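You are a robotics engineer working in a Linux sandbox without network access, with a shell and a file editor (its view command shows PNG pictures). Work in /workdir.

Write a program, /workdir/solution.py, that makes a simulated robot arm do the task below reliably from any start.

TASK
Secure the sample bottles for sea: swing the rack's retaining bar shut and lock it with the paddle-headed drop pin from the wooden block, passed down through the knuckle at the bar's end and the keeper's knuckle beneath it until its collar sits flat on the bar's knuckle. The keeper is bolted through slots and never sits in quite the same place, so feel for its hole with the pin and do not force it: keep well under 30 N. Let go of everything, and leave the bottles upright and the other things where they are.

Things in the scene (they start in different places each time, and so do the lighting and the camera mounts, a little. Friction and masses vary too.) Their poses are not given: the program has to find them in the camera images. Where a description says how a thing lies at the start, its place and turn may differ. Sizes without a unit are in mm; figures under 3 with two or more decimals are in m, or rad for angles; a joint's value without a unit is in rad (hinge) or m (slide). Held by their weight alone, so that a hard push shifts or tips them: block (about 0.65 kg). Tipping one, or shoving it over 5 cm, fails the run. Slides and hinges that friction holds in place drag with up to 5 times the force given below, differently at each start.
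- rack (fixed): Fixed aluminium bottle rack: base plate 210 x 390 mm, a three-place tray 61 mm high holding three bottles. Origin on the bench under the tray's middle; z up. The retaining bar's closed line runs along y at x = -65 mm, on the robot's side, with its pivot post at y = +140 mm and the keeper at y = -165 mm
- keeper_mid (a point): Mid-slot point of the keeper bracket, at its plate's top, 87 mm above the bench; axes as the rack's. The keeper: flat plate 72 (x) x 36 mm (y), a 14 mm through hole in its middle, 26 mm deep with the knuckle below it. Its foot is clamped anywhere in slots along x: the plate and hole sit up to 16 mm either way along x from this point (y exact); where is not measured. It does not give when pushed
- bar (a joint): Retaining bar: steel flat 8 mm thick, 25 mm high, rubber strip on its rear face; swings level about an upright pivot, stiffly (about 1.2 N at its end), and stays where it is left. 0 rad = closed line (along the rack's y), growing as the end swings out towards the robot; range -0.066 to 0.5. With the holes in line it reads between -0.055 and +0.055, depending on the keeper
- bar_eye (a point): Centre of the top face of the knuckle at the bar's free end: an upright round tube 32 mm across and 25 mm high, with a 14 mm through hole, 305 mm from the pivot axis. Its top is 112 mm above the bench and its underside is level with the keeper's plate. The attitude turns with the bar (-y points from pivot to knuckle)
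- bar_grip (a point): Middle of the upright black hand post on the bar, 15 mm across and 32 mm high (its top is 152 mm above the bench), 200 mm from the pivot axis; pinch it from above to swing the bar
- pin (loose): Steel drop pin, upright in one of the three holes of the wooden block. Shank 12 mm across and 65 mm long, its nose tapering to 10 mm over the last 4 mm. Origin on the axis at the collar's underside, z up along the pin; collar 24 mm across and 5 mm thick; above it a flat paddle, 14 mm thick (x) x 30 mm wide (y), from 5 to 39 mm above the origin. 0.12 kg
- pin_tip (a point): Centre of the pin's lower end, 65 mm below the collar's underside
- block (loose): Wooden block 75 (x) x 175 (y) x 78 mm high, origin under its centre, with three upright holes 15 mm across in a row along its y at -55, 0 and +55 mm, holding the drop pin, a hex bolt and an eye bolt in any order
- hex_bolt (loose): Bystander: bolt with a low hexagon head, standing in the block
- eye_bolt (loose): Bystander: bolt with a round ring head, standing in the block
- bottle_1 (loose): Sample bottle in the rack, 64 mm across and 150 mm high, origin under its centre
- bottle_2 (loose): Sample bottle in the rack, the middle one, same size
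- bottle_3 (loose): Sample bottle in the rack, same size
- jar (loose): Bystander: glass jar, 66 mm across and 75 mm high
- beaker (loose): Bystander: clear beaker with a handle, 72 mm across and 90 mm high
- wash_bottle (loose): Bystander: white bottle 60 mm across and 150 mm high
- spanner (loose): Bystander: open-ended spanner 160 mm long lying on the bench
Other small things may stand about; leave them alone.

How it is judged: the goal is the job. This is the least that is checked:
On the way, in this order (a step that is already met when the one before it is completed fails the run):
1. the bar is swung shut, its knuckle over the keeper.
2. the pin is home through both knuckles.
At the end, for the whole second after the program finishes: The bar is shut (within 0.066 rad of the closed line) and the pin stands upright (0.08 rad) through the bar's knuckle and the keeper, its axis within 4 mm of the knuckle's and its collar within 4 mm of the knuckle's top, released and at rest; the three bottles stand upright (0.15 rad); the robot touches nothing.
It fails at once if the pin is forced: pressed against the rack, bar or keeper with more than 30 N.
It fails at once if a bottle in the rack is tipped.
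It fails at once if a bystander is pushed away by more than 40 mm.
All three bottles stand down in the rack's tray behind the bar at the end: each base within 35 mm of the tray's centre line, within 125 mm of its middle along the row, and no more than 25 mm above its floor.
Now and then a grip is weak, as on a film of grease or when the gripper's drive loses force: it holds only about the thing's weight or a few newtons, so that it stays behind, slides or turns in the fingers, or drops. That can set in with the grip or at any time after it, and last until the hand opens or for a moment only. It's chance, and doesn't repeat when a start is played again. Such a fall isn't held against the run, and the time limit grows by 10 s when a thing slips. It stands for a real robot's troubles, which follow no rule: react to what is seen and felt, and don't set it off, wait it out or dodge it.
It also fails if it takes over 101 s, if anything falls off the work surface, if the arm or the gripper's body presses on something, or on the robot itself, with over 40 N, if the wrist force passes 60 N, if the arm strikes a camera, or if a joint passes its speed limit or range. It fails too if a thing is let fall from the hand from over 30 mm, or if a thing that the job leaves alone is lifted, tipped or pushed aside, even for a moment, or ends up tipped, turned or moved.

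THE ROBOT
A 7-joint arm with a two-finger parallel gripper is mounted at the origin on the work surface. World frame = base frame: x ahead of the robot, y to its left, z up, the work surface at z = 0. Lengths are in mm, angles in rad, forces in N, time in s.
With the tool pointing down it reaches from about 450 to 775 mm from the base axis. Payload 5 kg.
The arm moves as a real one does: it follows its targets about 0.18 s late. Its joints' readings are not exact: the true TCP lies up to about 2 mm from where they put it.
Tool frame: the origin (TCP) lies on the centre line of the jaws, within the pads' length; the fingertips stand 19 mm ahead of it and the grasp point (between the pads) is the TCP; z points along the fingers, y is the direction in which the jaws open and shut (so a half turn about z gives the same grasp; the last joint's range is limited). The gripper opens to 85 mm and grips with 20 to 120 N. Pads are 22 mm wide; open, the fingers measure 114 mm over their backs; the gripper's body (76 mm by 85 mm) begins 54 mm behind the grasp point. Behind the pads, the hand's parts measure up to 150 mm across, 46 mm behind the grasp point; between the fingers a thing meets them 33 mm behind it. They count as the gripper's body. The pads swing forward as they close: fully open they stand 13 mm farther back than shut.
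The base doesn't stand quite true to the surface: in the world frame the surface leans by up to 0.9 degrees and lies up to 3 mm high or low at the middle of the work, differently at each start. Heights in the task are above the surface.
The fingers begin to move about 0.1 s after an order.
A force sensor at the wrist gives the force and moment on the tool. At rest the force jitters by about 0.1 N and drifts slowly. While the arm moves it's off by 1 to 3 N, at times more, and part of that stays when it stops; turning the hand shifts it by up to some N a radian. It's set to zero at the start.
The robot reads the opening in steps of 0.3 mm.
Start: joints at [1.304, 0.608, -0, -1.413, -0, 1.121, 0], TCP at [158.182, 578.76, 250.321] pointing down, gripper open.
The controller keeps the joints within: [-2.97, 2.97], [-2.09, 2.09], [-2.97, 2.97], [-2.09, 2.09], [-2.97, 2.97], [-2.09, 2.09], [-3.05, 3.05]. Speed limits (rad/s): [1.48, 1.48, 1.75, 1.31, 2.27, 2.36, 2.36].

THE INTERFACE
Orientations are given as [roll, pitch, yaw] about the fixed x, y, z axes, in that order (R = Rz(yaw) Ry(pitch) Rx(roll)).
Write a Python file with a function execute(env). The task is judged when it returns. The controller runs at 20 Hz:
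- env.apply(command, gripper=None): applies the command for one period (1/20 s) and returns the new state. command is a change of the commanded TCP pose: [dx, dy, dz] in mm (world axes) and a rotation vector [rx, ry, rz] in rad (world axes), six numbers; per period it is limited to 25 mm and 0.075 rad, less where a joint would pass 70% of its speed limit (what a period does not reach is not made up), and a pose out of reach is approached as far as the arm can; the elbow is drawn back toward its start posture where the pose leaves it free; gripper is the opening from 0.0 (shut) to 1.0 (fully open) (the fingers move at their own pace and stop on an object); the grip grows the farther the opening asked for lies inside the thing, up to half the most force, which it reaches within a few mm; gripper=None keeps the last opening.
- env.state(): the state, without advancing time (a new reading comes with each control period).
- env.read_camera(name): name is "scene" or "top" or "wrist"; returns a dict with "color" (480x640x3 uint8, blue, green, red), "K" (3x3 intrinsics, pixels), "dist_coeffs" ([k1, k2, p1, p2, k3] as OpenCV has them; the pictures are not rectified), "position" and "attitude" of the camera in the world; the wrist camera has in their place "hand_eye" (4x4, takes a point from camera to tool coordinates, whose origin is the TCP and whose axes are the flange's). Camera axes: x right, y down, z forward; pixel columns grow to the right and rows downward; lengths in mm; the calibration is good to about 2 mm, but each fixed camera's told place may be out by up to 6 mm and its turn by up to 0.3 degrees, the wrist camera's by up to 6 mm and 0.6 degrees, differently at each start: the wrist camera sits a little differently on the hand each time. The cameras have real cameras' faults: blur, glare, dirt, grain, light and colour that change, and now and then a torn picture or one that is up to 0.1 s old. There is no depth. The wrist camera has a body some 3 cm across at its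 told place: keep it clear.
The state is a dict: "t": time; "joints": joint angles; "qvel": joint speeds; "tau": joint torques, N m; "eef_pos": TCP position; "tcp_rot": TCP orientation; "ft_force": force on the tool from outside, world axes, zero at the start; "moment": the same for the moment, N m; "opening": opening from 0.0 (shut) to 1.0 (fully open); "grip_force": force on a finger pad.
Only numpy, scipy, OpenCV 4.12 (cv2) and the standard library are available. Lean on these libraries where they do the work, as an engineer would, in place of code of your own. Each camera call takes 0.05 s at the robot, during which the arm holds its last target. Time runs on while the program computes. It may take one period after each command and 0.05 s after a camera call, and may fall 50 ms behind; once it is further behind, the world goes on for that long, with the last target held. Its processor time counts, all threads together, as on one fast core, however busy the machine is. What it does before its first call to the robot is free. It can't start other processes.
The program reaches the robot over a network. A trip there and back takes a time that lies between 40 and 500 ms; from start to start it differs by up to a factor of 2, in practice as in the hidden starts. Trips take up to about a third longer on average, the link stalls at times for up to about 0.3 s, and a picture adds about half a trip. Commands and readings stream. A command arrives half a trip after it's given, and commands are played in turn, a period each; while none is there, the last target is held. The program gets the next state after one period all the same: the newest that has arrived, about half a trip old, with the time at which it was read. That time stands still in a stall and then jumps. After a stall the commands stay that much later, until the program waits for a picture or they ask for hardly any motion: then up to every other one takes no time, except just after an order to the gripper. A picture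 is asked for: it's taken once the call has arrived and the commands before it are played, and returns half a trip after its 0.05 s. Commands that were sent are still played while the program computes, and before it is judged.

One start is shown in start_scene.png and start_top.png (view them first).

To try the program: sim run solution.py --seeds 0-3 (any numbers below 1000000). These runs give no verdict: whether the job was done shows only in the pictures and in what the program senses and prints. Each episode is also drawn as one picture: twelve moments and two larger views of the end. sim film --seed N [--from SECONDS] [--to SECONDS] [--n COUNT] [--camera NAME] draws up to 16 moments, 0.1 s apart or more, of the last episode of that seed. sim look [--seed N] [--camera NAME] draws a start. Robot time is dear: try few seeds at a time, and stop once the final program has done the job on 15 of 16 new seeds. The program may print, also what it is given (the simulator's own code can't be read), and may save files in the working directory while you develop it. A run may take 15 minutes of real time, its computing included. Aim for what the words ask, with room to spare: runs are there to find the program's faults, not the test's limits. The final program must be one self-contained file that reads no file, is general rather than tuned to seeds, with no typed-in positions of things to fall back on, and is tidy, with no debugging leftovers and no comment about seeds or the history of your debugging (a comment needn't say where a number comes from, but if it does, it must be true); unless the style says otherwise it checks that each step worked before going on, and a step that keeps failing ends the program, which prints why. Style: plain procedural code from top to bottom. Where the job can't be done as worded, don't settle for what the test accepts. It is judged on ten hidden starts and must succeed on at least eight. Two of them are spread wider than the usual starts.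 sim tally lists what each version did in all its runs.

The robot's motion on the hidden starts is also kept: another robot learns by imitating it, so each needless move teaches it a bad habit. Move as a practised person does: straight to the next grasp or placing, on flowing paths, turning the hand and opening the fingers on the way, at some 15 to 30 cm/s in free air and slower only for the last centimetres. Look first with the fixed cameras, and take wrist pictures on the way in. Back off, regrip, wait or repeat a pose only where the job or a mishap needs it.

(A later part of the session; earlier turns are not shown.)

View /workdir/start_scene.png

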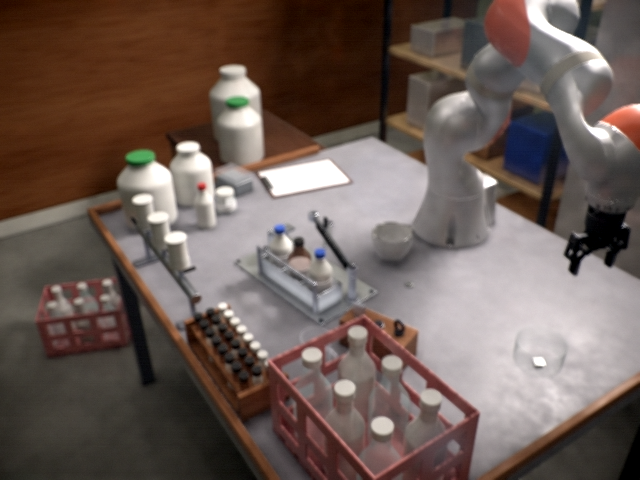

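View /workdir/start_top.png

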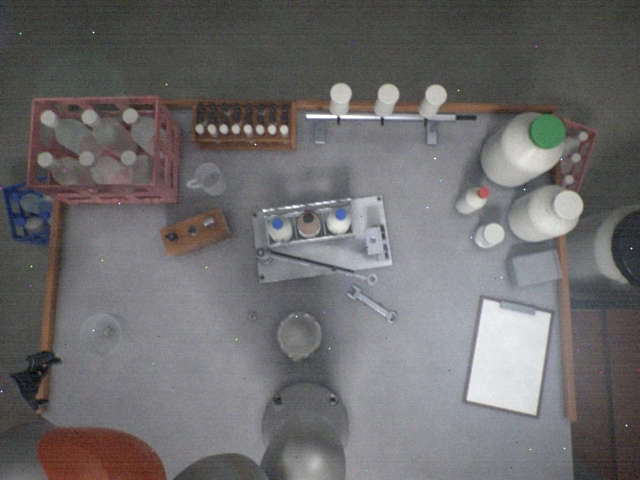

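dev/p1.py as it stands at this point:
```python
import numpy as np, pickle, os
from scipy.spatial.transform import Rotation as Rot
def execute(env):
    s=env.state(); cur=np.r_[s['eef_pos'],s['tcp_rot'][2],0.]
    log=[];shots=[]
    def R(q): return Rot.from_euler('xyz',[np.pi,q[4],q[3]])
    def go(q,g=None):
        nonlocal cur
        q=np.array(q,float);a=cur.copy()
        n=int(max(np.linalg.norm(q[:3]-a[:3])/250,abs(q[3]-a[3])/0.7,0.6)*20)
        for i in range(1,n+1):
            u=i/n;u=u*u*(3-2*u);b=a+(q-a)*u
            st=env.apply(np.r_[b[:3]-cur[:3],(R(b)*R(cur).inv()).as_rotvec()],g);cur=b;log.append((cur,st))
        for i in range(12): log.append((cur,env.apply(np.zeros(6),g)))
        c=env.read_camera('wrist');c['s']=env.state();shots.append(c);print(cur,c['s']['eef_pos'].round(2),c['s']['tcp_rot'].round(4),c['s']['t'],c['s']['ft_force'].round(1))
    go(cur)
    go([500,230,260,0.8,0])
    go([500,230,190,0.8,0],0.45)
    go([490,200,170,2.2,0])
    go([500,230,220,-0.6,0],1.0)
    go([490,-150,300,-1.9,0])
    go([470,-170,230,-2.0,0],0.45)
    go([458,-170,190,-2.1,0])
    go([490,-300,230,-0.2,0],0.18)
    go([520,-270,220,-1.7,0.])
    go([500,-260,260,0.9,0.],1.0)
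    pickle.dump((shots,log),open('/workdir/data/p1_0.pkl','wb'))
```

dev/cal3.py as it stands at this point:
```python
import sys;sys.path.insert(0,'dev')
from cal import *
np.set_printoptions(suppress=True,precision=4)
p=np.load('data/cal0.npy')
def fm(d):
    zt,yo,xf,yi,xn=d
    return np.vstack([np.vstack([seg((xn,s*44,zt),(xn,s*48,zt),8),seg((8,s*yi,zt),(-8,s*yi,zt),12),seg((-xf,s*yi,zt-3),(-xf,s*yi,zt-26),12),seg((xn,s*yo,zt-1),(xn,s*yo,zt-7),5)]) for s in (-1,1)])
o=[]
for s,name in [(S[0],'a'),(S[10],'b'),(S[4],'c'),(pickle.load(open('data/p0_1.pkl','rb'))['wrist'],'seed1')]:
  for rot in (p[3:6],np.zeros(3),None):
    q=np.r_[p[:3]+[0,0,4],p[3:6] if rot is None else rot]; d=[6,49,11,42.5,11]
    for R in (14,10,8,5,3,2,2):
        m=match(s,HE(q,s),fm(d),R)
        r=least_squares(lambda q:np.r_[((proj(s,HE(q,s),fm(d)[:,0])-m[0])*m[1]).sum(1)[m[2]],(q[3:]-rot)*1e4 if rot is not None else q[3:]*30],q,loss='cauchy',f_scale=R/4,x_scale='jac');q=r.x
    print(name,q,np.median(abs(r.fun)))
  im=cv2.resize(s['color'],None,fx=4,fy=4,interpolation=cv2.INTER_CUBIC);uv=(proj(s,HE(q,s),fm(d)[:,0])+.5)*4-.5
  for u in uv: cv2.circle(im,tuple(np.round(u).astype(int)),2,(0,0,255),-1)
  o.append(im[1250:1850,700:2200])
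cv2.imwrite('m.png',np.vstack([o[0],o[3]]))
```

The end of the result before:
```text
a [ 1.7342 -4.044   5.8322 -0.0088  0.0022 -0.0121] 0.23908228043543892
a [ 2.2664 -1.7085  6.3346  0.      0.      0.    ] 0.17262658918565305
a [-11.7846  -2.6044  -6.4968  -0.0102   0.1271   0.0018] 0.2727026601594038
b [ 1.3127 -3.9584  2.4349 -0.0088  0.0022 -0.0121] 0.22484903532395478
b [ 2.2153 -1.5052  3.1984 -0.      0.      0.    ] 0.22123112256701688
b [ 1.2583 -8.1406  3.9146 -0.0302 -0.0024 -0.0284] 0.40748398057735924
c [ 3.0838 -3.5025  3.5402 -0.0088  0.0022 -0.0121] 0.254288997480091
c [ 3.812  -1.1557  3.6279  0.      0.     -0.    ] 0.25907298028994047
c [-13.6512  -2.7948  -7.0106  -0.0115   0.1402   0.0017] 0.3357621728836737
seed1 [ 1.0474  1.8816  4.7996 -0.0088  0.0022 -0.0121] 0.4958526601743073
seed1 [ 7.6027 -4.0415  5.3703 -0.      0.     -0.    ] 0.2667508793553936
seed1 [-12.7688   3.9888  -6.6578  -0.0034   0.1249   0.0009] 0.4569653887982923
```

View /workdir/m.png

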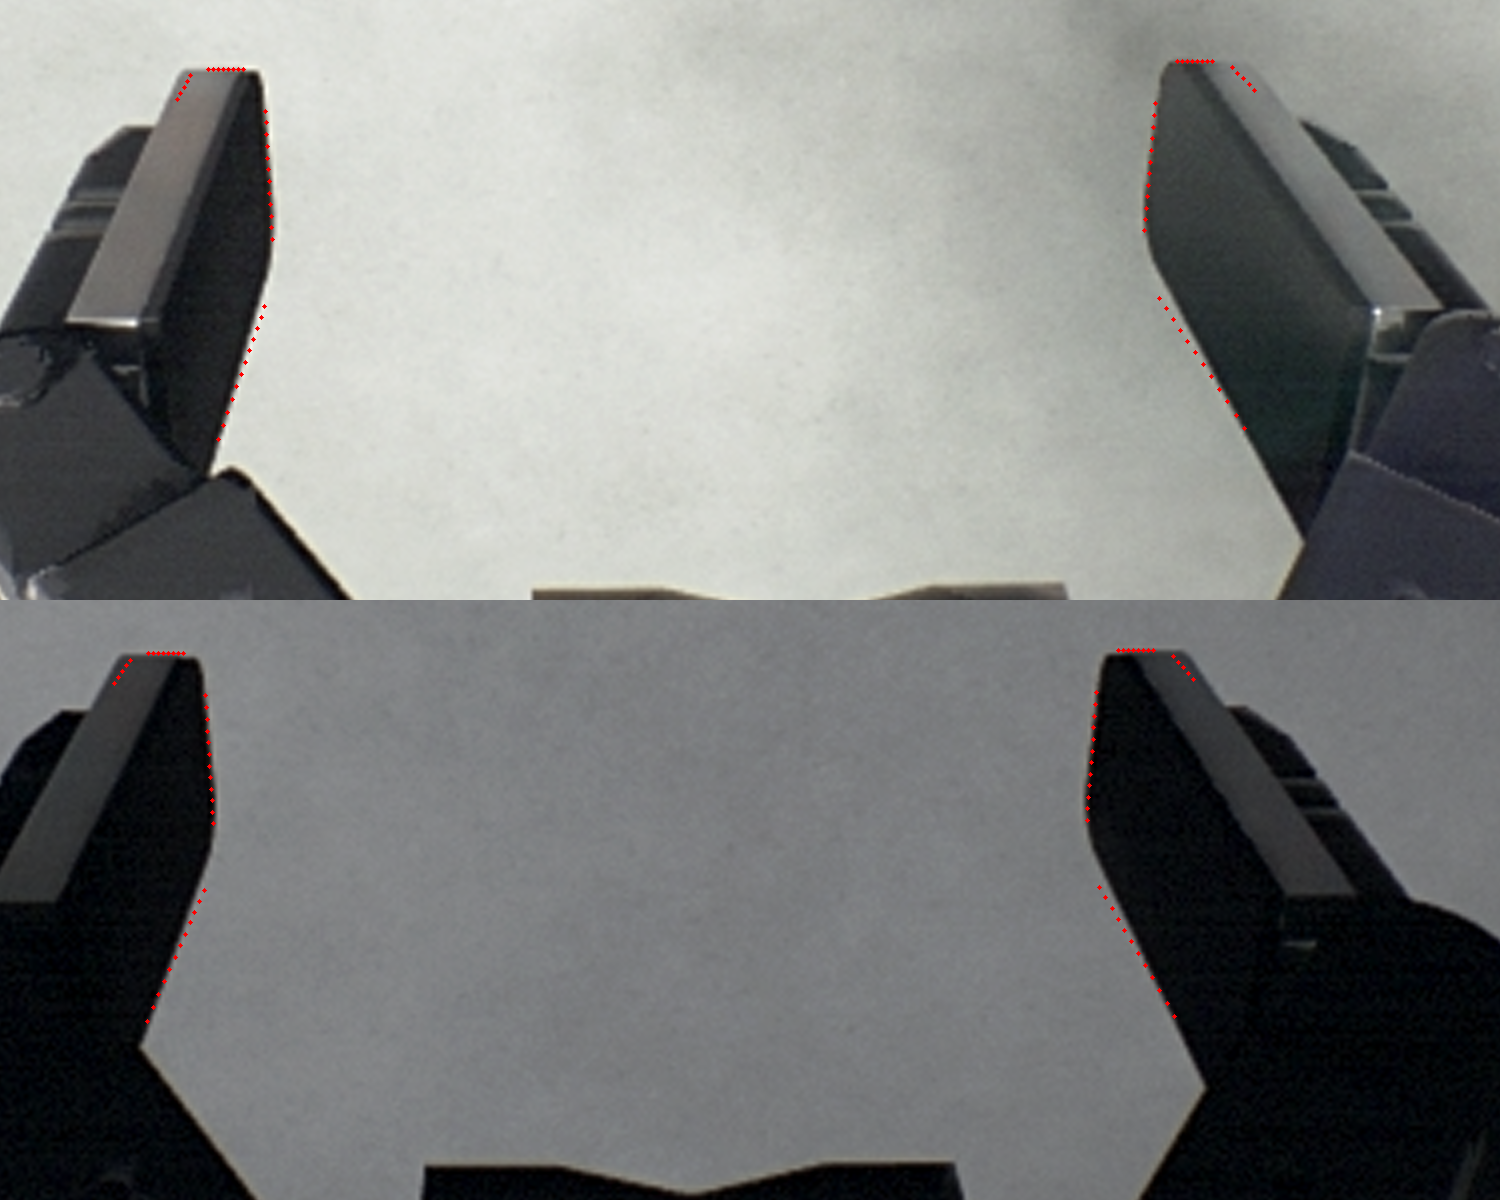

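```bash
cd /workdir; mkdir -p parts; cat > parts/a_head.py <<'E'
"""Swing the bottle rack's retaining bar shut and lock it with the drop pin.

The top camera finds the rack and the block. Edge models of the parts are then
fitted to wrist pictures taken on the way in, and the pin is let down by feel.
Lengths are in mm, angles in rad, forces in N. Poses are 4x4 matrices.
"""
import itertools

import cv2
import numpy as np
from scipy.interpolate import BSpline
from scipy.ndimage import map_coordinates, uniform_filter1d
from scipy.optimize import least_squares
from scipy.spatial.transform import Rotation

# Rack, in its own frame; the bar's frame lies on the pivot axis.
PIVOT = (-65.0, 140.0)
BAR_LENGTH = 305.0
POST_RADIUS = 200.0
POST_TOP = 152.0
EYE_TOP = 112.0
KEEPER_TOP = 87.0
CAP_TOP = 157.0
CAP_SPAN = 160.0

# Block and pin; the pin's frame lies on the collar's underside.
BLOCK = (75.0, 175.0, 78.0)
HOLES = (-55.0, 0.0, 55.0)
PIN_LENGTH = 65.0
PADDLE_TOP = 39.0

# Hand and motion.
PERIOD = 0.05
FULL_OPENING = 85.0
READY_OPENING = 38.0
SPEED = 280.0
TURN_RATE = 1.25
ACCELERATION = 600.0
TRIES = 3


class StepFailed(Exception):
    """A step kept failing; the message says why."""


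# ---------------------------------------------------------------- geometry

def pose(position=(0, 0, 0), rpy=(0, 0, 0)):
    matrix = np.eye(4)
    matrix[:3, :3] = Rotation.from_euler("xyz", rpy).as_matrix()
    matrix[:3, 3] = position
    return matrix


def level_pose(x, y, z, yaw=0.0):
    c, s = np.cos(yaw), np.sin(yaw)
    return np.array([[c, -s, 0, x], [s, c, 0, y], [0, 0, 1, z], [0, 0, 0, 1.0]])


def leaning_pose(x, y, z, yaw, lean_x, lean_y):
    matrix = level_pose(x, y, z, yaw)
    matrix[:3, :3] = Rotation.from_rotvec([lean_x, lean_y, 0]).as_matrix() @ matrix[:3, :3]
    return matrix


def hand_pose(position, yaw):
    """Tool pointing down, with the camera on the side that yaw points to."""
    return pose(position, (np.pi, 0, yaw))


def shifted(frame, offset):
    moved = frame.copy()
    moved[:3, 3] += offset
    return moved


def raised(frame, height):
    return shifted(frame, (0, 0, height))


def place(frame, points):
    return np.asarray(points, float) @ frame[:3, :3].T + frame[:3, 3]


def yaw_of(frame):
    return np.arctan2(frame[1, 0], frame[0, 0])


def wrap(angle, period=2 * np.pi):
    return (angle + period / 2) % period - period / 2


def grid(*axes):
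    return np.array(list(itertools.product(*axes)))


def span(reach, step):
    return np.arange(-reach, reach + step / 2, step)


# An edge model is an array (n, 2, 3): points on edges, each paired with a
# second point a little farther along the same edge.

def line(start, end, count):
    start, end = np.array(start, float), np.array(end, float)
    along = (np.arange(count)[:, None] + [0.5, 0.51]) / count
    return start + along[..., None] * (end - start)


def circle(x, y, z, radius, count, first=0.0, last=2 * np.pi):
    angle = first + (np.arange(count)[:, None] + [0.5, 0.51]) / count * (last - first)
    return np.stack([x + radius * np.cos(angle), y + radius * np.sin(angle), z + 0 * angle], -1)


def rectangle(x0, x1, y0, y1, z, step):
    corners = np.array([(x0, y0, z), (x1, y0, z), (x1, y1, z), (x0, y1, z), (x0, y0, z)], float)
    return np.vstack([line(a, b, int(np.ceil(np.linalg.norm(b - a) / step)))
                      for a, b in zip(corners, corners[1:])])


# ------------------------------------------------------------ edge fitting

def make_view(shot, camera):
    """A picture with its calibration, its camera's pose and its edge directions."""
    image = cv2.GaussianBlur(shot["color"].astype(np.float32), (0, 0), 0.7)
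    gx = cv2.Sobel(image, cv2.CV_32F, 1, 0, scale=1 / 8)
    gy = cv2.Sobel(image, cv2.CV_32F, 0, 1, scale=1 / 8)
    mean = np.full((1, 3), 1 / 3)
    tensor = cv2.merge([cv2.transform(a * b, mean) for a, b in ((gx, gx), (gx, gy), (gy, gy))])
    return {"image": image, "tensor": tensor, "soft_tensor": cv2.GaussianBlur(tensor, (0, 0), 1.3),
            "K": shot["K"], "dist": shot["dist_coeffs"], "camera": camera,
            "clear": np.pad(np.ones((474, 634), np.uint8), 3)}


def project(view, points):
    local = (np.asarray(points, float) - view["camera"][:3, 3]) @ view["camera"][:3, :3]
    x, y = np.moveaxis(np.clip(local[..., :2] / np.maximum(local[..., 2:], 1.0), -1.2, 1.2), -1, 0)
    k1, k2, p1, p2, k3 = view["dist"]
    r2 = x * x + y * y
    radial = 1 + r2 * (k1 + r2 * (k2 + r2 * k3))
    bent = np.stack([x * radial + 2 * p1 * x * y + p2 * (r2 + 2 * x * x),
                     y * radial + 2 * p2 * x * y + p1 * (r2 + 2 * y * y)], -1)
    return bent * np.diag(view["K"])[:2] + view["K"][:2, 2]


def unproject(view, pixels, height):
    """World points at the given height that are seen at the given pixels."""
    flat = cv2.undistortPoints(np.array(pixels, float).reshape(-1, 1, 2), view["K"], view["dist"])
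    rays = np.c_[flat[:, 0], np.ones(len(flat))] @ view["camera"][:3, :3].T
    eye = view["camera"][:3, 3]
    return eye + rays * (height - eye[2]) / rays[:, 2:]


def sample(image, pixels):
    flat = pixels.reshape(-1, pixels.shape[-2], 2).astype(np.float32)
    values = cv2.remap(image, flat, None, cv2.INTER_LINEAR, borderMode=cv2.BORDER_CONSTANT)
    return values.reshape(pixels.shape[:-1] + image.shape[2:])


def project_edges(view, edges):
    """Pixels, unit normals and visibility of model edge points."""
    pixels = project(view, edges)
    tangent = pixels[..., 1, :] - pixels[..., 0, :]
    normal = tangent[..., ::-1] * [1, -1] / (np.linalg.norm(tangent, axis=-1, keepdims=True) + 1e-9)
    return pixels[..., 0, :], normal, sample(view["clear"], pixels[..., 0, :]) > 0


def across(tensor, normal):
    """Squared colour gradient along the normal, and in all."""
    nx, ny = normal[..., 0], normal[..., 1]
    xx, xy, yy = np.moveaxis(tensor, -1, 0)
    return np.maximum(xx * nx * nx + 2 * xy * nx * ny + yy * ny * ny, 0), xx + yy


def edge_scores(view, edges, frames, contrast=4.0):
    """How well the picture bears out the model at each of the frames, at most 1."""
    frames = np.asarray(frames)
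    points = edges.reshape(-1, 3) @ frames[:, :3, :3].transpose(0, 2, 1) + frames[:, None, :3, 3]
    pixels, normal, seen = project_edges(view, points.reshape(len(frames), -1, 2, 3))
    normal_part, total = across(sample(view["soft_tensor"], pixels), normal)
    agreement = (2 * normal_part - total) / (total + contrast ** 2)
    return (agreement * seen).sum(1) / np.maximum(seen.sum(1), 0.5 * len(edges))


def match_edges(view, edges, reach):
    """The nearest strong edge in the picture, within reach pixels, for each model point."""
    pixels, normal, seen = project_edges(view, edges)
    offsets = span(reach + 0.5, 0.25)
    probes = pixels[:, None] + normal[:, None] * offsets[:, None]
    normal_part, total = across(sample(view["tensor"], probes), normal[:, None])
    strength = uniform_filter1d(np.sqrt(np.maximum(2 * normal_part - total, 0)), 5, axis=1)
    peak = (strength >= np.roll(strength, 1, 1)) & (strength >= np.roll(strength, -1, 1))
    peak[:, [0, -1]] = False
    merit = peak * strength * np.exp(-(offsets / reach) ** 2)
    best = merit.argmax(1)
    weight = merit.max(1) / (merit.max(1) + 3.0) * seen
    return pixels + normal * offsets[best, None], normal, weight, seen


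def fit_edges(view, model, guess, sigma, reaches=(4, 3, 2, 1.5), prior=None):
    """Fit model(parameters) to the picture's edges, with a normal prior of width sigma.

    Returns the parameters and the share of visible model points that lie on an edge.
    """
    params, sigma = np.array(guess, float), np.array(sigma, float)
    prior = params if prior is None else np.array(prior, float)
    for reach in reaches:
        target, normal, weight, seen = match_edges(view, model(params), reach)
        pixels = project(view, model(params)[:, 0])
        miss = ((pixels - target) * normal).sum(1)
        slope = np.stack([((project(view, model(params + step)[:, 0]) - pixels) * normal).sum(1)
                          for step in np.diag(sigma * 1e-3)], 1) * 1e3
        gain = np.sqrt(weight) / reach * 2
        system = np.vstack([slope * gain[:, None], np.eye(len(params))])
        error = np.r_[miss * gain, (params - prior) / sigma]
        step = least_squares(lambda s: system @ s + error, np.zeros(len(params)), lambda s: system.copy(),
                             loss="soft_l1", f_scale=0.7, max_nfev=12).x
        params = params + step * sigma
    on_edge = (weight > 0.4) & (np.abs(miss + slope @ step) < 1.0)
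    return params, on_edge.sum() / max(seen.sum(), 0.4 * len(seen))


E
cat > parts/b_models.py <<'E'
# ------------------------------------------------------------------ models
# Bevels make the rims of the holes look about 0.8 mm wider, and the eye's top
# about 1 mm narrower, than their nominal radii.

PLATE_EDGES = rectangle(-140, 70, -225, 165, 6, 12)
BOLT_EDGES = circle(60, -215, 8, 5.5, 10)
EYE_EDGES = np.vstack([circle(0, -BAR_LENGTH, EYE_TOP, 15.0, 28, 2.0, 7.4),
                       circle(0, -BAR_LENGTH, EYE_TOP, 7.8, 24)])
BAR_EDGES = np.vstack([line((x, -288, EYE_TOP), (x, -258, EYE_TOP), 6) for x in (-3.7, 3.7)]
                      + [line((x, y0, z), (x, y1, z), count)
                         for x, z in ((-3.7, EYE_TOP), (4.0, EYE_TOP), (12.0, 108))
                         for y0, y1, count in ((-252, -212, 5), (-160, -60, 8))])
POST_EDGES = circle(0, -POST_RADIUS, POST_TOP, 7.2, 16)
KEEPER_EDGES = np.vstack([line((x, -24, KEEPER_TOP), (x, 17, KEEPER_TOP), 14) for x in (-36, 36)]
                         + [line((x, y, KEEPER_TOP), (x + 18, y, KEEPER_TOP), 4)
                            for x in (-36, 18) for y in (-26, -18, 18)])
KEEPER_HOLE_EDGES = circle(0, 0, KEEPER_TOP, 7.8, 24)
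BLOCK_EDGES = rectangle(-BLOCK[0] / 2, BLOCK[0] / 2, -BLOCK[1] / 2, BLOCK[1] / 2, BLOCK[2], 5)
PADDLE_EDGES = np.vstack([line((x, -13, PADDLE_TOP), (x, 13, PADDLE_TOP), 14) for x in (-6.3, 6.3)]
                         + [line((-5, y, PADDLE_TOP), (5, y, PADDLE_TOP), 8) for y in (-14.3, 14.3)])


# A rack estimate is [x, y, z, yaw, lean_x, lean_y, bar angle, keeper shift].

def rack_frame(rack):
    return leaning_pose(*rack[:6])


def bar_frame(rack, angle=None):
    return rack_frame(rack) @ level_pose(*PIVOT, 0, -(rack[6] if angle is None else angle))


def keeper_frame(rack):
    return rack_frame(rack) @ level_pose(PIVOT[0] + rack[7], PIVOT[1] - BAR_LENGTH, 0)


def shut_angle(rack):
    return -np.arcsin(rack[7] / BAR_LENGTH)


def eye_centre(rack):
    return place(bar_frame(rack), (0, -BAR_LENGTH, EYE_TOP))


def rack_edges(rack, bar_open):
    on_bar = [EYE_EDGES, BAR_EDGES] + [POST_EDGES] * bar_open
    on_keeper = [KEEPER_EDGES] + [KEEPER_HOLE_EDGES] * bar_open
    return np.vstack([place(rack_frame(rack), np.vstack([PLATE_EDGES, BOLT_EDGES])),
                      place(bar_frame(rack), np.vstack(on_bar)),
                      place(keeper_frame(rack), np.vstack(on_keeper))])


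def finger_edges(opening):
    """Outline of the pads, in the tool frame, when the hand is about fully open."""
    edges = []
    for side in (-1, 1):
        inner, outer = side * opening / 2, side * (opening / 2 + 7.3)
        edges += [line((11, inner + side, 6), (11, outer - side, 6), 10),
                  line((8, inner, 6), (-7, inner, 6), 12),
                  line((-10.3, inner, 0), (-10.3, inner, -22), 12),
                  line((11, outer, 5), (11, outer, -1), 6)]
    return np.vstack(edges)


# -------------------------------------------------------------- top camera

def top_view(env):
    shot = env.read_camera("top")
    shot = dict(shot, color=cv2.medianBlur(shot["color"], 3))
    view = make_view(shot, pose(shot["position"], shot["attitude"]))
    balanced = view["image"] / np.median(view["image"][160:400, 100:540].reshape(-1, 3), axis=0)
    view["brightness"] = balanced.mean(2)
    view["chroma"] = balanced / (balanced.sum(2, keepdims=True) + 0.15)
    return view


def within_reach(points):
    radius = np.hypot(points[..., 0], points[..., 1])
    return (radius > 380) & (radius < 850) & (points[..., 0] > 150)


def spot_rack(view):
    """Rough rack estimate from the outer bottles' blue caps and the bar's black strip."""
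    blue, green, red = cv2.split(cv2.GaussianBlur(view["chroma"], (0, 0), 2.0))
    blueness = blue - (green + red) / 2
    rows, columns = np.nonzero((blueness == cv2.dilate(blueness, np.ones((15, 15)))) & (blueness > 0.04))
    if len(rows) < 2:
        return None
    caps = unproject(view, np.c_[columns, rows], CAP_TOP)
    strength = blueness[rows, columns] * within_reach(caps)
    pairs = [(min(strength[i], strength[j]), i, j) for i, j in itertools.permutations(range(len(caps)), 2)
             if caps[i, 1] > caps[j, 1] and abs(np.linalg.norm(caps[i] - caps[j]) - CAP_SPAN) < 20]
    merit, left, right = max(pairs, default=(0, 0, 0))
    if merit == 0:
        return None
    middle, row = (caps[left] + caps[right]) / 2, caps[left] - caps[right]
    trials = [*middle[:2], 0, np.arctan2(-row[0], row[1])] + grid(span(8, 2), span(8, 2), [0], span(0.08, 0.01))
    best = trials[edge_scores(view, PLATE_EDGES, [level_pose(*t) for t in trials]).argmax()]
    rack = np.r_[best, 0, 0, 0, 0]

    angles = np.arange(-0.07, 0.56, 0.004)
    stripes = np.stack([line((x, -250, 108), (x, -40, 108), 40)[:, 0] for x in (-2, 8, 19)])
    shade = sample(view["brightness"], project(view, [place(bar_frame(rack, a), stripes) for a in angles]))
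    rack[6] = angles[(np.minimum(shade[:, 0], shade[:, 2]) - shade[:, 1]).mean(1).argmax()]
    return rack


def box_pixels(view, frame):
    corners = grid(*[(-size / 2, size / 2) for size in BLOCK[:2]], (0, BLOCK[2]))
    return cv2.convexHull(project(view, place(frame, corners)).astype(np.float32))


def spot_block(view):
    """Rough block pose [x, y, z, yaw]: the wood-coloured patch that is shaped most like it."""
    blue, green, red = cv2.split(view["chroma"])
    wood = ((red - blue > 0.10) & (green - blue > 0.22 * (red - blue))).astype(np.uint8)
    wood = cv2.morphologyEx(cv2.morphologyEx(wood, cv2.MORPH_CLOSE, np.ones((5, 5))), cv2.MORPH_OPEN, np.ones((3, 3)))
    best_overlap, best = 0.7, None
    for contour in cv2.findContours(wood, cv2.RETR_EXTERNAL, cv2.CHAIN_APPROX_SIMPLE)[0]:
        hull = cv2.convexHull(contour).astype(np.float32)
        area = cv2.contourArea(hull)
        if not 800 < area < 5000:
            continue
        centre, size, turn = cv2.minAreaRect(unproject(view, hull, BLOCK[2] / 2)[:, :2].astype(np.float32))
        if not within_reach(np.array(centre)):
            continue
        yaw = wrap(np.radians(turn) + (np.pi / 2 if size[0] > size[1] else 0), np.pi)
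        for trial in [*centre, 0, yaw] + grid(span(6, 2), span(6, 2), [0], span(0.15, 0.03)):
            outline = box_pixels(view, level_pose(*trial))
            shared = cv2.intersectConvexConvex(outline, hull)[0]
            overlap = shared / (area + cv2.contourArea(outline) - shared)
            if best_overlap < overlap <= 1:
                best_overlap, best = overlap, trial
    return best


def spot_pin(view, block):
    """The hole over which bright steel shows at the height of the paddle's top."""
    tops = place(level_pose(*block), [(0, y, BLOCK[2] + PADDLE_TOP) for y in HOLES])
    steel = cv2.GaussianBlur(view["image"][..., 0], (0, 0), 1.5)
    return HOLES[sample(steel, project(view, tops)).argmax()]


# ------------------------------------------------------------ wrist camera

def measure_mount(shot):
    """The wrist camera's true pose on the hand, from where it sees the open fingers."""
    view = make_view(shot, shot["hand_eye"])
    edges = finger_edges(FULL_OPENING)
    trials = grid(span(8, 1), span(8, 1), span(6, 2))
    start = trials[edge_scores(view, edges, [level_pose(*t) for t in trials], 8.0).argmax()]
    about_camera = level_pose(*shot["hand_eye"][:3, 3])

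    def error(p):
        return about_camera @ pose(p[:3], p[3:6]) @ np.linalg.inv(about_camera)

    params, share = fit_edges(view, lambda p: place(error(p), finger_edges(p[6])), [*start, 0, 0, 0, FULL_OPENING],
                              [3, 3, 3, 0.003, 0.003, 0.005, 0.2], prior=[0, 0, 0, 0, 0, 0, FULL_OPENING])
    return np.linalg.inv(error(params)) @ shot["hand_eye"] if share > 0.6 else None


def wrist_view(shot, state, mount):
    """A wrist picture in the world frame, with the part that the hand hides masked off."""
    tool = pose(state["eef_pos"], state["tcp_rot"])
    view = make_view(shot, tool @ mount)
    view["tool"] = tool
    half, tip = state["opening"] * FULL_OPENING / 2 - 1, 20 - 13 * state["opening"] ** 2
    for side in (-1, 1):
        outline = [(11, half, tip), (-11, half, tip), (-11, half, -70), (20, half + 90, -70), (11, half + 14, tip)]
        pixels = project(view, place(tool, np.multiply(outline, (1, side, 1))))
        cv2.fillConvexPoly(view["clear"], cv2.convexHull(pixels.astype(np.int32)), 0)
    view["clear"][440:] = 0
    return view


def measure_open_rack(view, rack):
    """Refine the top camera's estimate; the keeper's hole is in plain sight."""
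    rack = rack.copy()
    on_bar = np.vstack([EYE_EDGES, BAR_EDGES, POST_EDGES])
    trials = grid(span(26, 1.3), span(26, 1.3), [0])
    rack[:3] += trials[edge_scores(view, on_bar[::2], [shifted(bar_frame(rack), t) for t in trials]).argmax()]

    # With the bar pinned down, turn the rack about the pivot and slide the keeper.
    pivot = bar_frame(rack)[:3, 3]
    on_keeper = np.vstack([KEEPER_EDGES, KEEPER_HOLE_EDGES])
    trials = [level_pose(*pivot, rack[3] + turn) for turn in span(0.06, 0.003)]
    turned = trials[edge_scores(view, PLATE_EDGES - [*PIVOT, 0], trials).argmax()]
    rack[6] += wrap(yaw_of(turned) - rack[3])
    rack[:4] = *place(turned, (-PIVOT[0], -PIVOT[1], 0)), yaw_of(turned)
    trials = grid(span(24, 1), span(5, 1))
    frames = [keeper_frame(rack) @ level_pose(x, y, 0) for x, y in trials]
    rack[7] += trials[edge_scores(view, on_keeper, frames).argmax(), 0]
    return fit_edges(view, lambda p: rack_edges(p, True), rack, [5, 5, 4, 0.02, 0.008, 0.008, 0.02, 5],
                     (8, 6, 4, 3, 2, 1.5))


def measure_shut_rack(view, rack):
    """Update the estimate from a picture of the eye over the keeper."""
    rack = rack.copy()
    trials = grid(span(4, 1), span(4, 1), [0])
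    fixed = np.vstack([place(rack_frame(rack), PLATE_EDGES), place(keeper_frame(rack), KEEPER_EDGES)])
    moved = trials[edge_scores(view, rack_edges(rack, False), [level_pose(*t) for t in trials]).argmax()]
    start = rack + np.r_[moved, np.zeros(5)]
    return fit_edges(view, lambda p: rack_edges(p, False), start, [2, 2, 0.7, 0.005, 0.003, 0.003, 0.01, 0.7],
                     (5, 4, 3, 2, 1.5), prior=rack)


def measure_block(view, block):
    trials = block[:4] + grid(span(22, 2), span(22, 2), [0], span(0.09, 0.03))
    start = trials[edge_scores(view, BLOCK_EDGES[::2], [level_pose(*t) for t in trials], 12.0).argmax()]
    return fit_edges(view, lambda p: place(leaning_pose(*p), BLOCK_EDGES), [*start, 0, 0],
                     [5, 5, 5, 0.05, 0.006, 0.006], (8, 5, 3, 2, 1.5))


def measure_standing_pin(view, seats):
    """Pose of the pin that stands on one of the seats, and how well the picture bears it out."""
    frames = [level_pose(seat[0] + dx, seat[1] + dy, seat[2], yaw) for seat in seats
              for dx, dy, yaw in grid(span(2, 1), span(2, 1), np.arange(0, np.pi, 0.08))]
    face = np.c_[grid(span(4, 4), span(12, 4)), np.full(21, PADDLE_TOP)]
    steel = sample(view["image"][..., 0], project(view, [place(frame, face) for frame in frames]))
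    bright = np.minimum(np.percentile(steel, 25, axis=1) / np.median(view["image"][:300, :, 0]), 0.7)
    best = frames[(edge_scores(view, PADDLE_EDGES, frames, 8.0) * bright).argmax()]
    params, share = fit_edges(view, lambda p: place(level_pose(*p), PADDLE_EDGES), [*best[:3, 3], yaw_of(best)],
                              [1.5, 1.5, 0.1, 0.1], (3, 2, 2))
    return level_pose(*params), share


E
cat > dev/t_top.py <<'E'
import sys,glob,time,pickle
exec(open('parts/a_head.py').read()+open('parts/b_models.py').read())
np.set_printoptions(suppress=True,precision=3,linewidth=160)
c0=pickle.load(open('data/p0_0.pkl','rb'))['top']
class E:
    def __init__(s,c): s.c=c
    def read_camera(s,n): return s.c
o=[]
for f in ['start_top.png']+sorted(glob.glob('data/top_*.png')):
    c=dict(c0,color=cv2.imread(f));t=time.process_time();v=top_view(E(c));r=spot_rack(v);b=spot_block(v);h=spot_pin(v,b) if b is not None else None
    print(f,r,b,h,round(time.process_time()-t,2))
    im=cv2.resize(c['color'],None,fx=2,fy=2,interpolation=cv2.INTER_CUBIC)
    P=[]
    if r is not None: P+=[rack_edges(r,True)[::2,0]]
    if b is not None: P+=[place(level_pose(*b),BLOCK_EDGES)[::3,0],place(level_pose(*b),circle(0,h,117,22,12))[:,0]]
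    for u in project(v,np.vstack(P)): cv2.circle(im,tuple(np.round(u*2+.5).astype(int)),1,(0,255,0),-1)
    o.append(im[320:640,220:940])
o+=[o[0]*0]*(len(o)%2)
for k in range(0,len(o),10): cv2.imwrite(f'm{k//10}.png',np.vstack([np.hstack(o[i:i+2]) for i in range(k,min(k+10,len(o)),2)]))
E
for i in 1 2 3 4; do cp pics/look_$i.png data/top_0$((i-1)).png; done
for s in $(seq 4 18); do f=$(sim look --seed $s --camera top | awk '{print $2}'); cp $f data/top_$(printf %02d $s).png; done; OMP_NUM_THREADS=1 python3 dev/t_top.py
```

View /workdir/m0.png

View /workdir/m1.png

```text
start_top.png [575.733 -24.505   0.      0.116   0.      0.      0.386   0.   ] [556.721 295.838   0.      0.297] -55.0 0.72
data/top_00.png [ 601.323 -148.785    0.      -0.204    0.       0.       0.362    0.   ] [514.74  233.502   0.     -0.635] 0.0 0.47
data/top_01.png [ 556.711 -116.972    0.       0.186    0.       0.       0.226    0.   ] [505.773 370.818   0.     -0.135] 55.0 0.53
data/top_02.png [ 657.276 -159.616    0.       0.009    0.       0.       0.306    0.   ] [522.275 406.491   0.      0.424] -55.0 0.27
data/top_03.png [585.13  -72.47    0.     -0.002   0.      0.      0.334   0.   ] [473.802 381.553   0.     -0.236] -55.0 0.33
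data/top_04.png [ 606.235 -116.955    0.      -0.192    0.       0.       0.394    0.   ] [430.041 388.102   0.      0.698] 55.0 0.34
data/top_05.png [685.207 -20.87    0.     -0.098   0.      0.      0.286   0.   ] None None 0.44
data/top_06.png [ 627.696 -138.614    0.      -0.06     0.       0.       0.214    0.   ] [543.207 195.855   0.     -0.642] 55.0 0.42
data/top_07.png [ 662.376 -115.9      0.      -0.144    0.       0.       0.378    0.   ] [539.241 275.422   0.     -0.068] 55.0 0.47
data/top_08.png [601.83  -89.854   0.      0.064   0.      0.      0.266   0.   ] [453.448 229.698   0.     -0.572] 55.0 0.24
data/top_09.png [ 665.016 -116.75     0.       0.115    0.       0.       0.254    0.   ] None None 0.15
data/top_10.png [578.628 -70.357   0.     -0.051   0.      0.      0.334   0.   ] [364.453 366.14    0.      0.106] -55.0 0.29
data/top_11.png [642.22  -73.701   0.     -0.209   0.      0.      0.326   0.   ] None None 0.13
data/top_12.png [645.786  32.25    0.     -0.141   0.      0.      0.294   0.   ] [494.653 388.656   0.     -0.006] 0.0 0.38
data/top_13.png [624.678 -39.996   0.     -0.103   0.      0.      0.306   0.   ] None None 0.25
data/top_14.png [611.246 -75.41    0.      0.104   0.      0.      0.262   0.   ] [571.649 221.203   0.      0.285] -55.0 0.26
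data/top_15.png [580.639 -64.587   0.     -0.206   0.      0.      0.286   0.   ] [434.913 352.911   0.      0.528] 55.0 0.33
data/top_16.png [ 510.732 -161.823    0.      -0.054    0.       0.       0.334    0.   ] [463.021 175.221   0.     -0.537] 55.0 0.38
data/top_17.png [622.963 -82.954   0.     -0.083   0.      0.      0.334   0.   ] [402.968 291.705   0.      0.246] 0.0 0.32
data/top_18.png [696.292   3.619   0.     -0.217   0.      0.      0.374   0.   ] [540.781 320.787   0.     -0.008] 0.0 0.35
```

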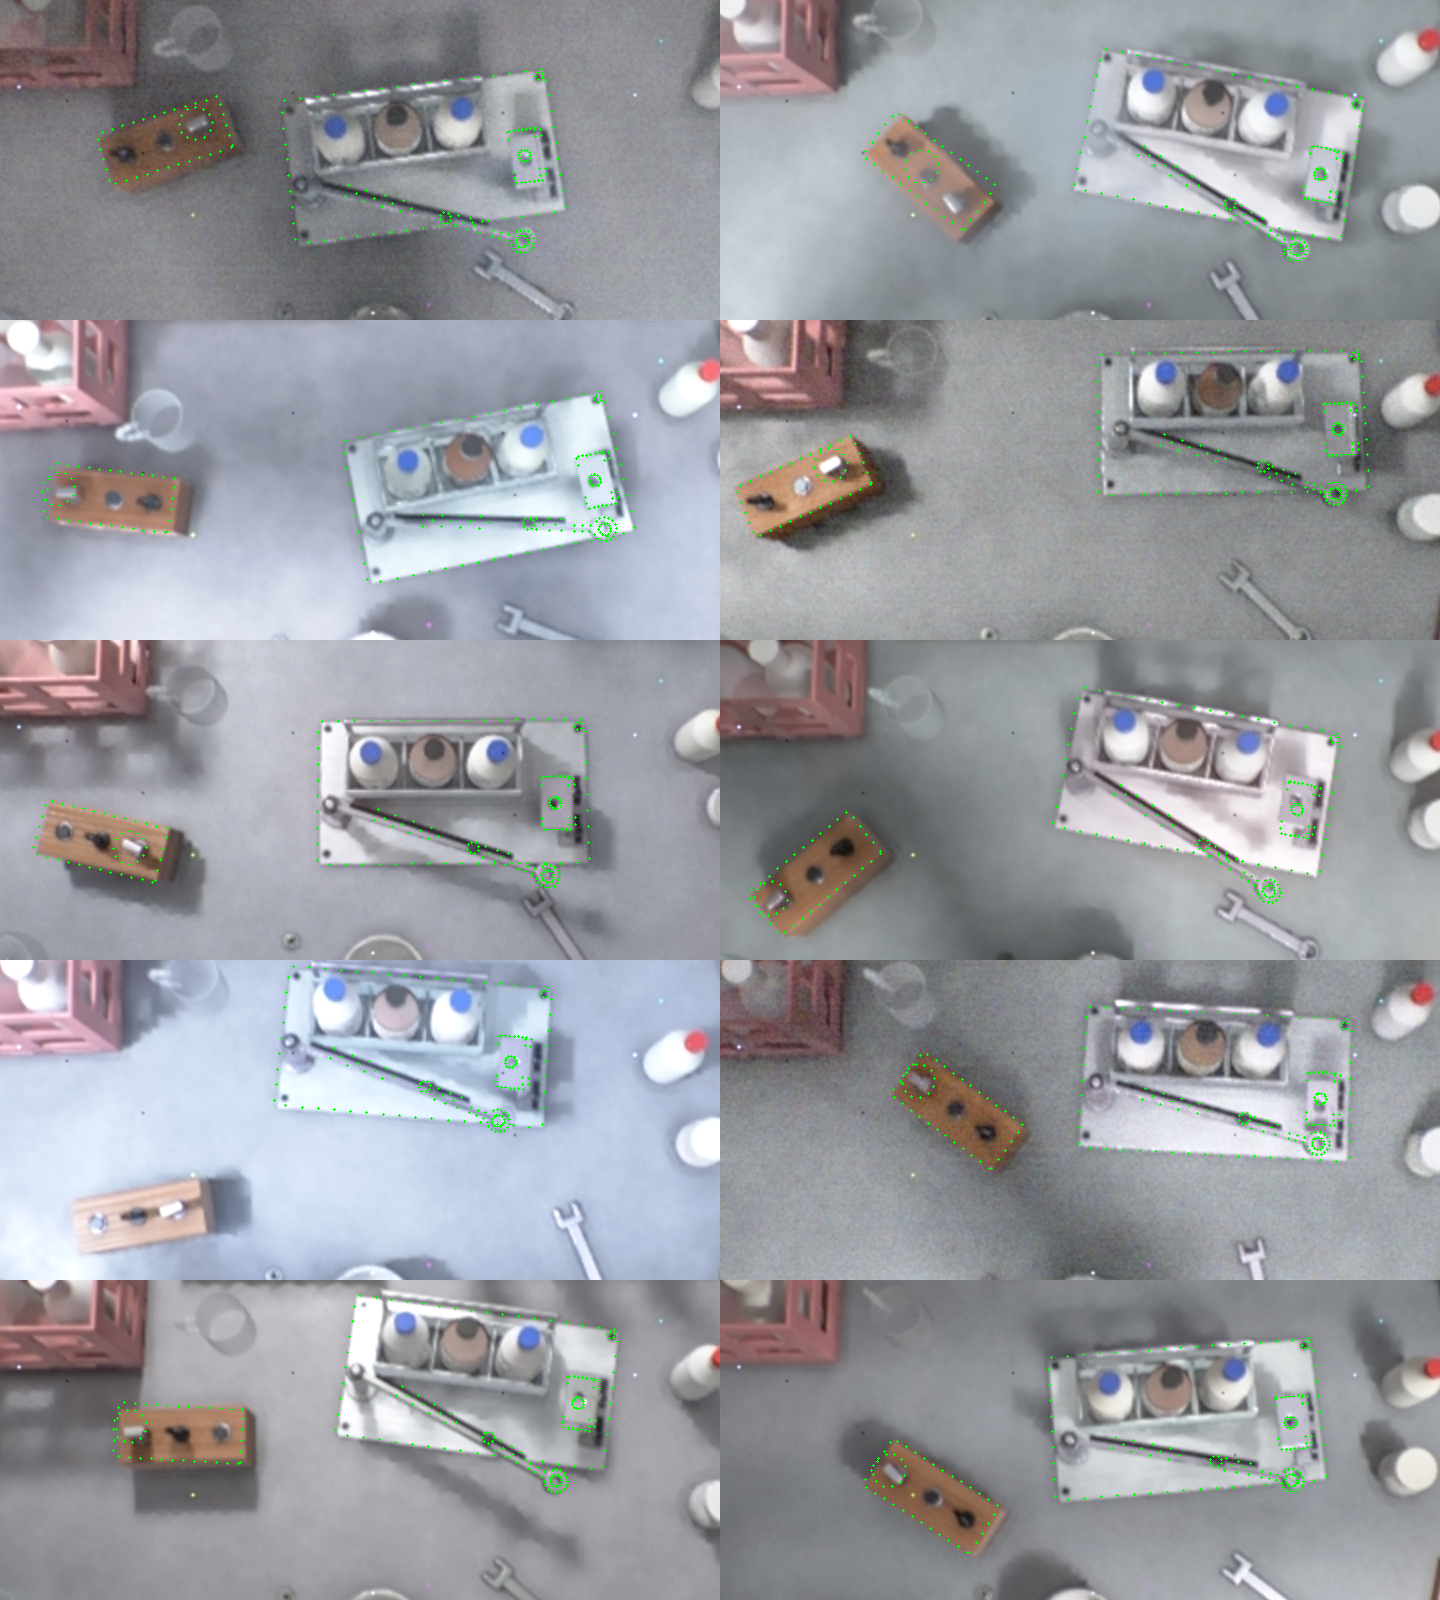

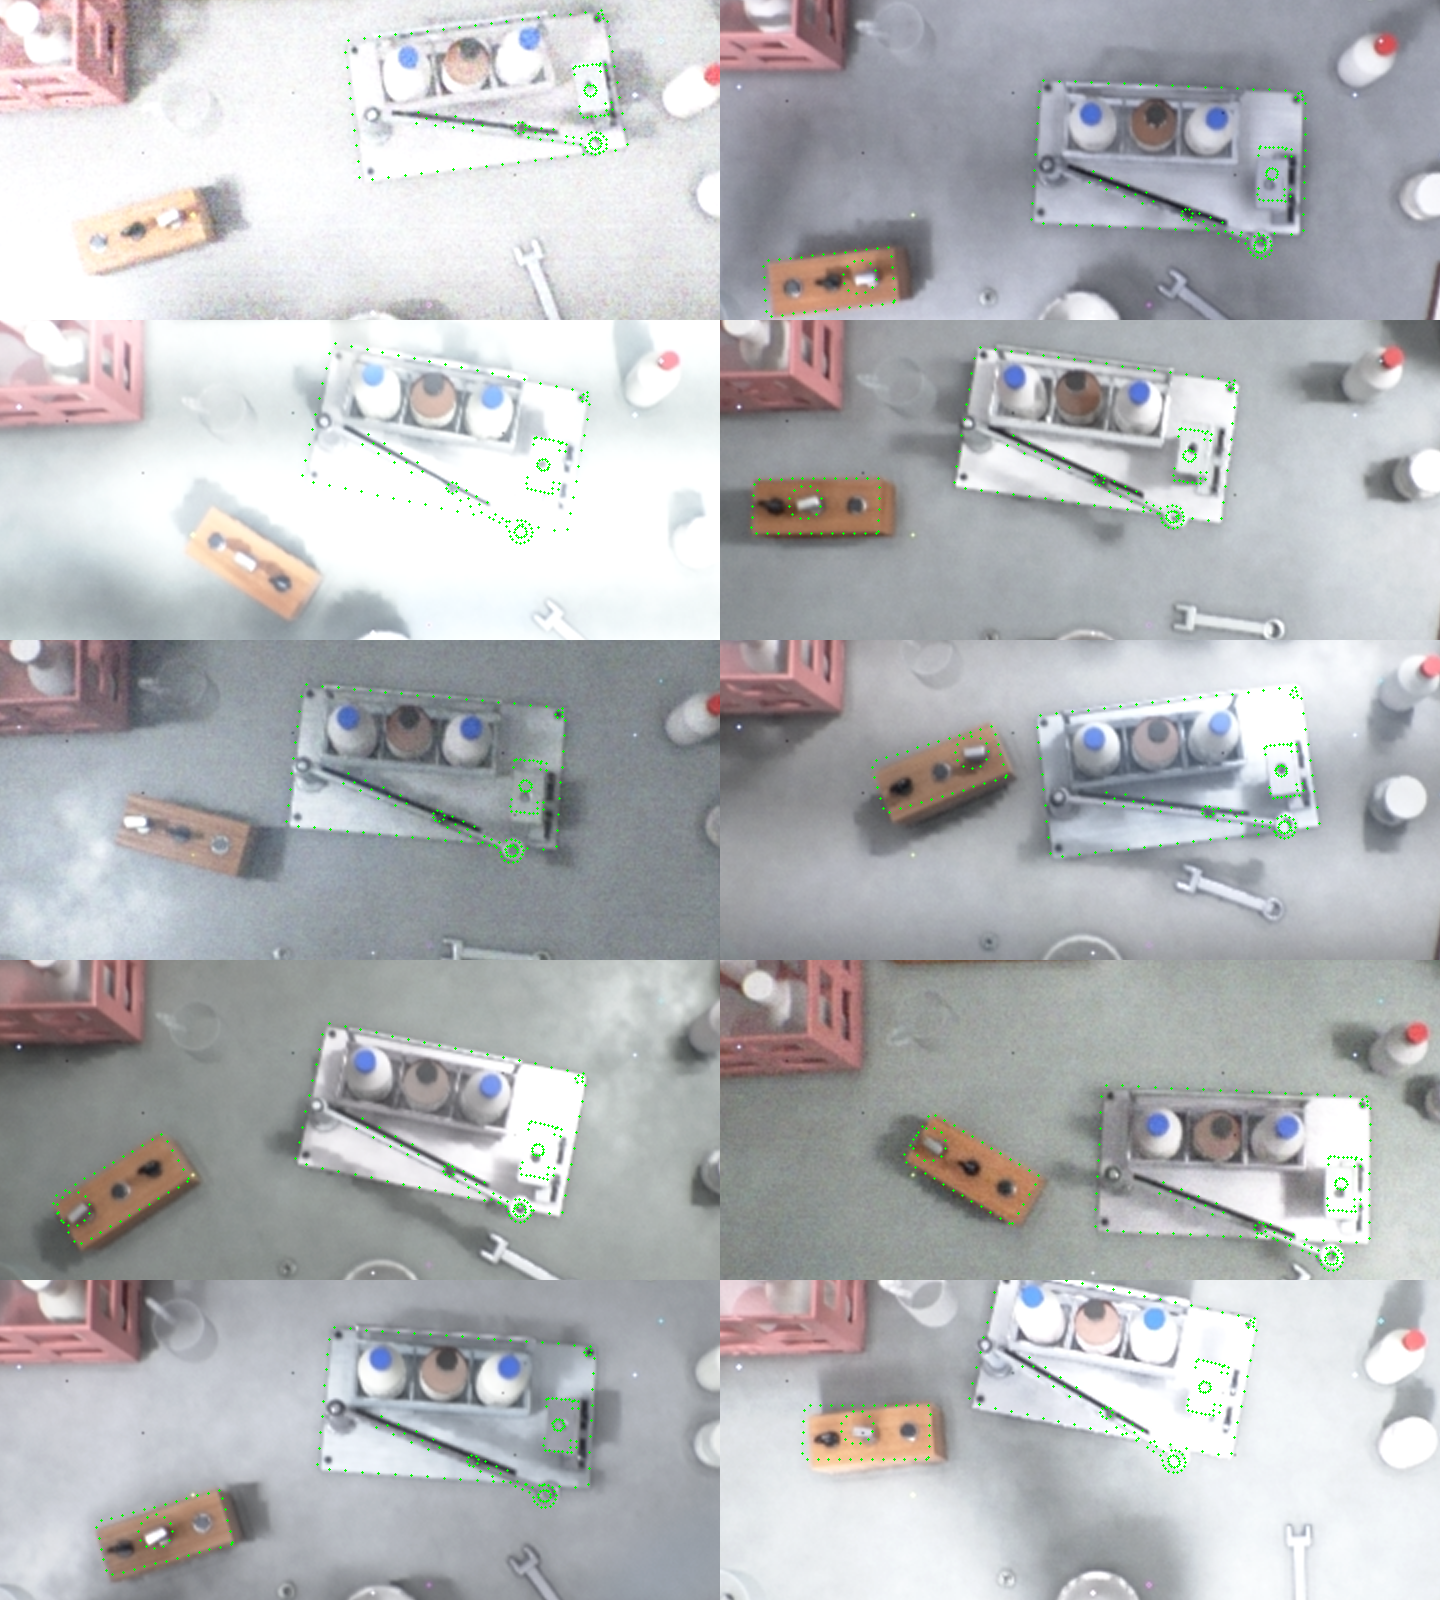

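```bash
cd /workdir; python3 - <<'E'
s=open('parts/b_models.py').read()
a=s.index('def box_pixels');b=s.index('def spot_pin')
s=s[:a]+'''def wood_patches(view):
    """Convex outlines of wood-coloured patches, at several levels since exposure varies."""
    blue, green, red = cv2.split(view["chroma"])
    for level in (0.025, 0.04, 0.06, 0.09, 0.13):
        wood = ((red - blue > level) & (green - blue > 0.22 * (red - blue))).astype(np.uint8)
        wood = cv2.morphologyEx(wood, cv2.MORPH_OPEN, np.ones((3, 3)))
        for contour in cv2.findContours(wood, cv2.RETR_EXTERNAL, cv2.CHAIN_APPROX_SIMPLE)[0]:
            hull = cv2.convexHull(contour).astype(np.float32)
            if 800 < cv2.contourArea(hull) < 5000:
                yield hull


def block_overlap(view, block, hull):
    corners = grid(*[(-size / 2, size / 2) for size in BLOCK[:2]], (0, BLOCK[2]))
    outline = cv2.convexHull(project(view, place(level_pose(*block), corners)).astype(np.float32))
    both = cv2.contourArea(hull) + cv2.contourArea(outline)
    return both / cv2.contourArea(cv2.convexHull(np.vstack([outline, hull]))) - 1


def spot_block(view):
    """Rough block pose [x, y, z, yaw]: the wood-coloured patch that is shaped most like it."""
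    found = []
    for hull in wood_patches(view):
        centre, size, turn = cv2.minAreaRect(unproject(view, hull, BLOCK[2] / 2)[:, :2].astype(np.float32))
        block = np.array([*centre, 0, wrap(np.radians(turn) + np.pi / 2 * (size[0] > size[1]), np.pi)])
        if within_reach(block):
            found.append((block_overlap(view, block, hull), block, hull))
    overlap, block, hull = max(found, key=lambda item: item[0], default=(0, None, None))
    if overlap < 0.65:
        return None
    trials = block + grid(span(4, 2), span(4, 2), [0], span(0.12, 0.03))
    return max(trials, key=lambda trial: block_overlap(view, trial, hull))


'''+s[b:]
s=s.replace('''    steel = cv2.GaussianBlur(view["image"][..., 0], (0, 0), 1.5)
''','''    steel = cv2.dilate(cv2.GaussianBlur(view["image"][..., 0], (0, 0), 1.5), np.ones((3, 3)))
''')
s=s.replace('''    fixed = np.vstack([place(rack_frame(rack), PLATE_EDGES), place(keeper_frame(rack), KEEPER_EDGES)])
''','')
open('parts/b_models.py','w').write(s)
E
OMP_NUM_THREADS=1 python3 dev/t_top.py | cut -c1-16,85-
cat > dev/t_w0.py <<'E'
import sys,glob,time,pickle
exec(open('parts/a_head.py').read()+open('parts/b_models.py').read())
np.set_printoptions(suppress=True,precision=3,linewidth=160)
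S,L=pickle.load(open('data/p1_0.pkl','rb'))
def tm(f,*a):
    t=time.process_time();r=f(*a);print(f.__name__,round(time.process_time()-t,3),end=' ');return r
for s in (pickle.load(open('data/p0_1.pkl','rb'))['wrist'],S[10],S[4],S[0]):
    m=tm(measure_mount,s);print((m-s['hand_eye'])[:3,3],Rotation.from_matrix(m[:3,:3]@s['hand_eye'][:3,:3].T).as_rotvec())
for i in (1,2,3,4):
    v=tm(wrist_view,S[i],S[i]['s'],m);b,sh=tm(measure_block,v,np.array([508,235,0,-.72]));print(b,sh)
    p,sh=tm(measure_standing_pin,v,place(leaning_pose(*b),[(0,y,78) for y in HOLES]));print(p[:3,3],yaw_of(p),sh)
for i in (5,6,7,8,9,10):
    v=wrist_view(S[i],S[i]['s'],m);r,sh=tm(measure_open_rack,v,np.array([601.3,-148.8,0,-.204,0,0,.362,0]));print(r,sh,eye_centre(r),place(keeper_frame(r),(0,0,87)))
E
OMP_NUM_THREADS=1 python3 dev/t_w0.py
```

```text
start_top.png [5.397 298.376   0.      0.357] -55.0 0.28
data/top_00.png .   ] [508.311 235.008   0.     -0.754] -55.0 0.18
data/top_01.png .   ] [504.641 366.409   0.     -0.096] 55.0 0.18
data/top_02.png .   ] [521.727 406.758   0.      0.423] -55.0 0.19
data/top_03.png 74.656 380.508   0.     -0.227] -55.0 0.19
data/top_04.png .   ] [428.944 387.773   0.      0.723] 55.0 0.18
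data/top_05.png 00.268 329.774   0.      0.17 ] -55.0 0.19
data/top_06.png .   ] [543.609 196.365   0.     -0.642] 55.0 0.21
data/top_07.png .   ] [537.714 272.753   0.      0.018] 55.0 0.2
data/top_08.png 53.3   228.696   0.     -0.571] 55.0 0.22
data/top_09.png .   ] [434.682 326.351   0.      0.29 ] -55.0 0.19
data/top_10.png 64.561 361.293   0.      0.128] -55.0 0.21
data/top_11.png 16.445 176.826   0.     -0.552] 0.0 0.19
data/top_12.png 96.168 389.036   0.      0.013] 0.0 0.22
data/top_13.png 84.416 275.599   0.     -0.26 ] 55.0 0.2
data/top_14.png 70.775 221.395   0.      0.399] -55.0 0.23
data/top_15.png 32.362 355.402   0.      0.591] 55.0 0.19
data/top_16.png .   ] [462.552 173.307   0.     -0.538] 55.0 0.23
data/top_17.png 02.46  292.172   0.      0.316] 0.0 0.18
data/top_18.png 40.258 314.91    0.      0.098] 0.0 0.22
measure_mount 0.219 [3.331 4.299 1.15 ] [-0.001  0.005  0.002]
measure_mount 0.152 [ 4.121 -2.037  2.111] [-0.003  0.003  0.   ]
measure_mount 0.158 [ 5.505 -0.92   0.797] [-0.001  0.002  0.008]
measure_mount 0.152 [ 4.621 -1.03   1.397] [-0.002  0.004  0.009]
wrist_view 0.02 measure_block 0.197 [498.444 231.812   1.504  -0.771  -0.012   0.019] 0.95
measure_standing_pin 0.142 [460.389 192.982  80.691] 2.2645772892643405 0.7272727272727273
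wrist_view 0.018 measure_block 0.16 [500.141 232.245   3.446  -0.777   0.002   0.   ] 0.9886363636363636
measure_standing_pin 0.137 [461.51  193.577  81.391] 2.3639230693188478 0.7727272727272727
wrist_view 0.015 measure_block 0.161 [496.795 231.24    3.592  -0.779   0.      0.003] 0.8585858585858586
measure_standing_pin 0.14 [459.236 193.446  81.683] 2.2761874149370662 0.8409090909090909
wrist_view 0.013 measure_block 0.14 [501.721 227.632   2.365  -0.765  -0.025  -0.01 ] 0.93
measure_standing_pin 0.125 [462.288 188.321  80.944] 2.309310184920275 0.4318181818181818
measure_open_rack 0.205 [ 595.302 -155.91    -0.271   -0.216    0.004   -0.007    0.354    2.061] 0.8071428571428572 [ 396.386 -262.435  109.937] [ 497.891 -303.961   85.447]
measure_open_rack 0.213 [ 594.747 -156.114   -0.773   -0.215    0.001   -0.006    0.355    1.835] 0.7368421052631579 [ 396.024 -262.403  110.051] [ 497.354 -303.899   85.586]
measure_open_rack 0.22 [ 594.536 -156.369   -0.535   -0.216    0.003   -0.004    0.356    2.012] 0.7226277372262774 [ 395.426 -262.408  110.35 ] [ 497.277 -304.284   85.625]
measure_open_rack 0.217 [ 599.549 -154.757   -2.86    -0.213   -0.007   -0.002    0.322    0.996] 0.5555555555555556 [ 409.823 -265.787  109.432] [ 501.888 -301.902   84.897]
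measure_open_rack 0.209 [ 598.264 -154.722   -0.069   -0.216    0.007   -0.       0.357    0.586] 0.8317757009345794 [ 399.327 -261.061  111.121] [ 499.922 -302.692   85.819]
measure_open_rack 0.199 [ 597.448 -148.182   -0.47    -0.215    0.016    0.002    0.357    1.478] 0.8108108108108109 [ 398.974 -255.855  110.187] [ 500.392 -297.248   84.317]
```

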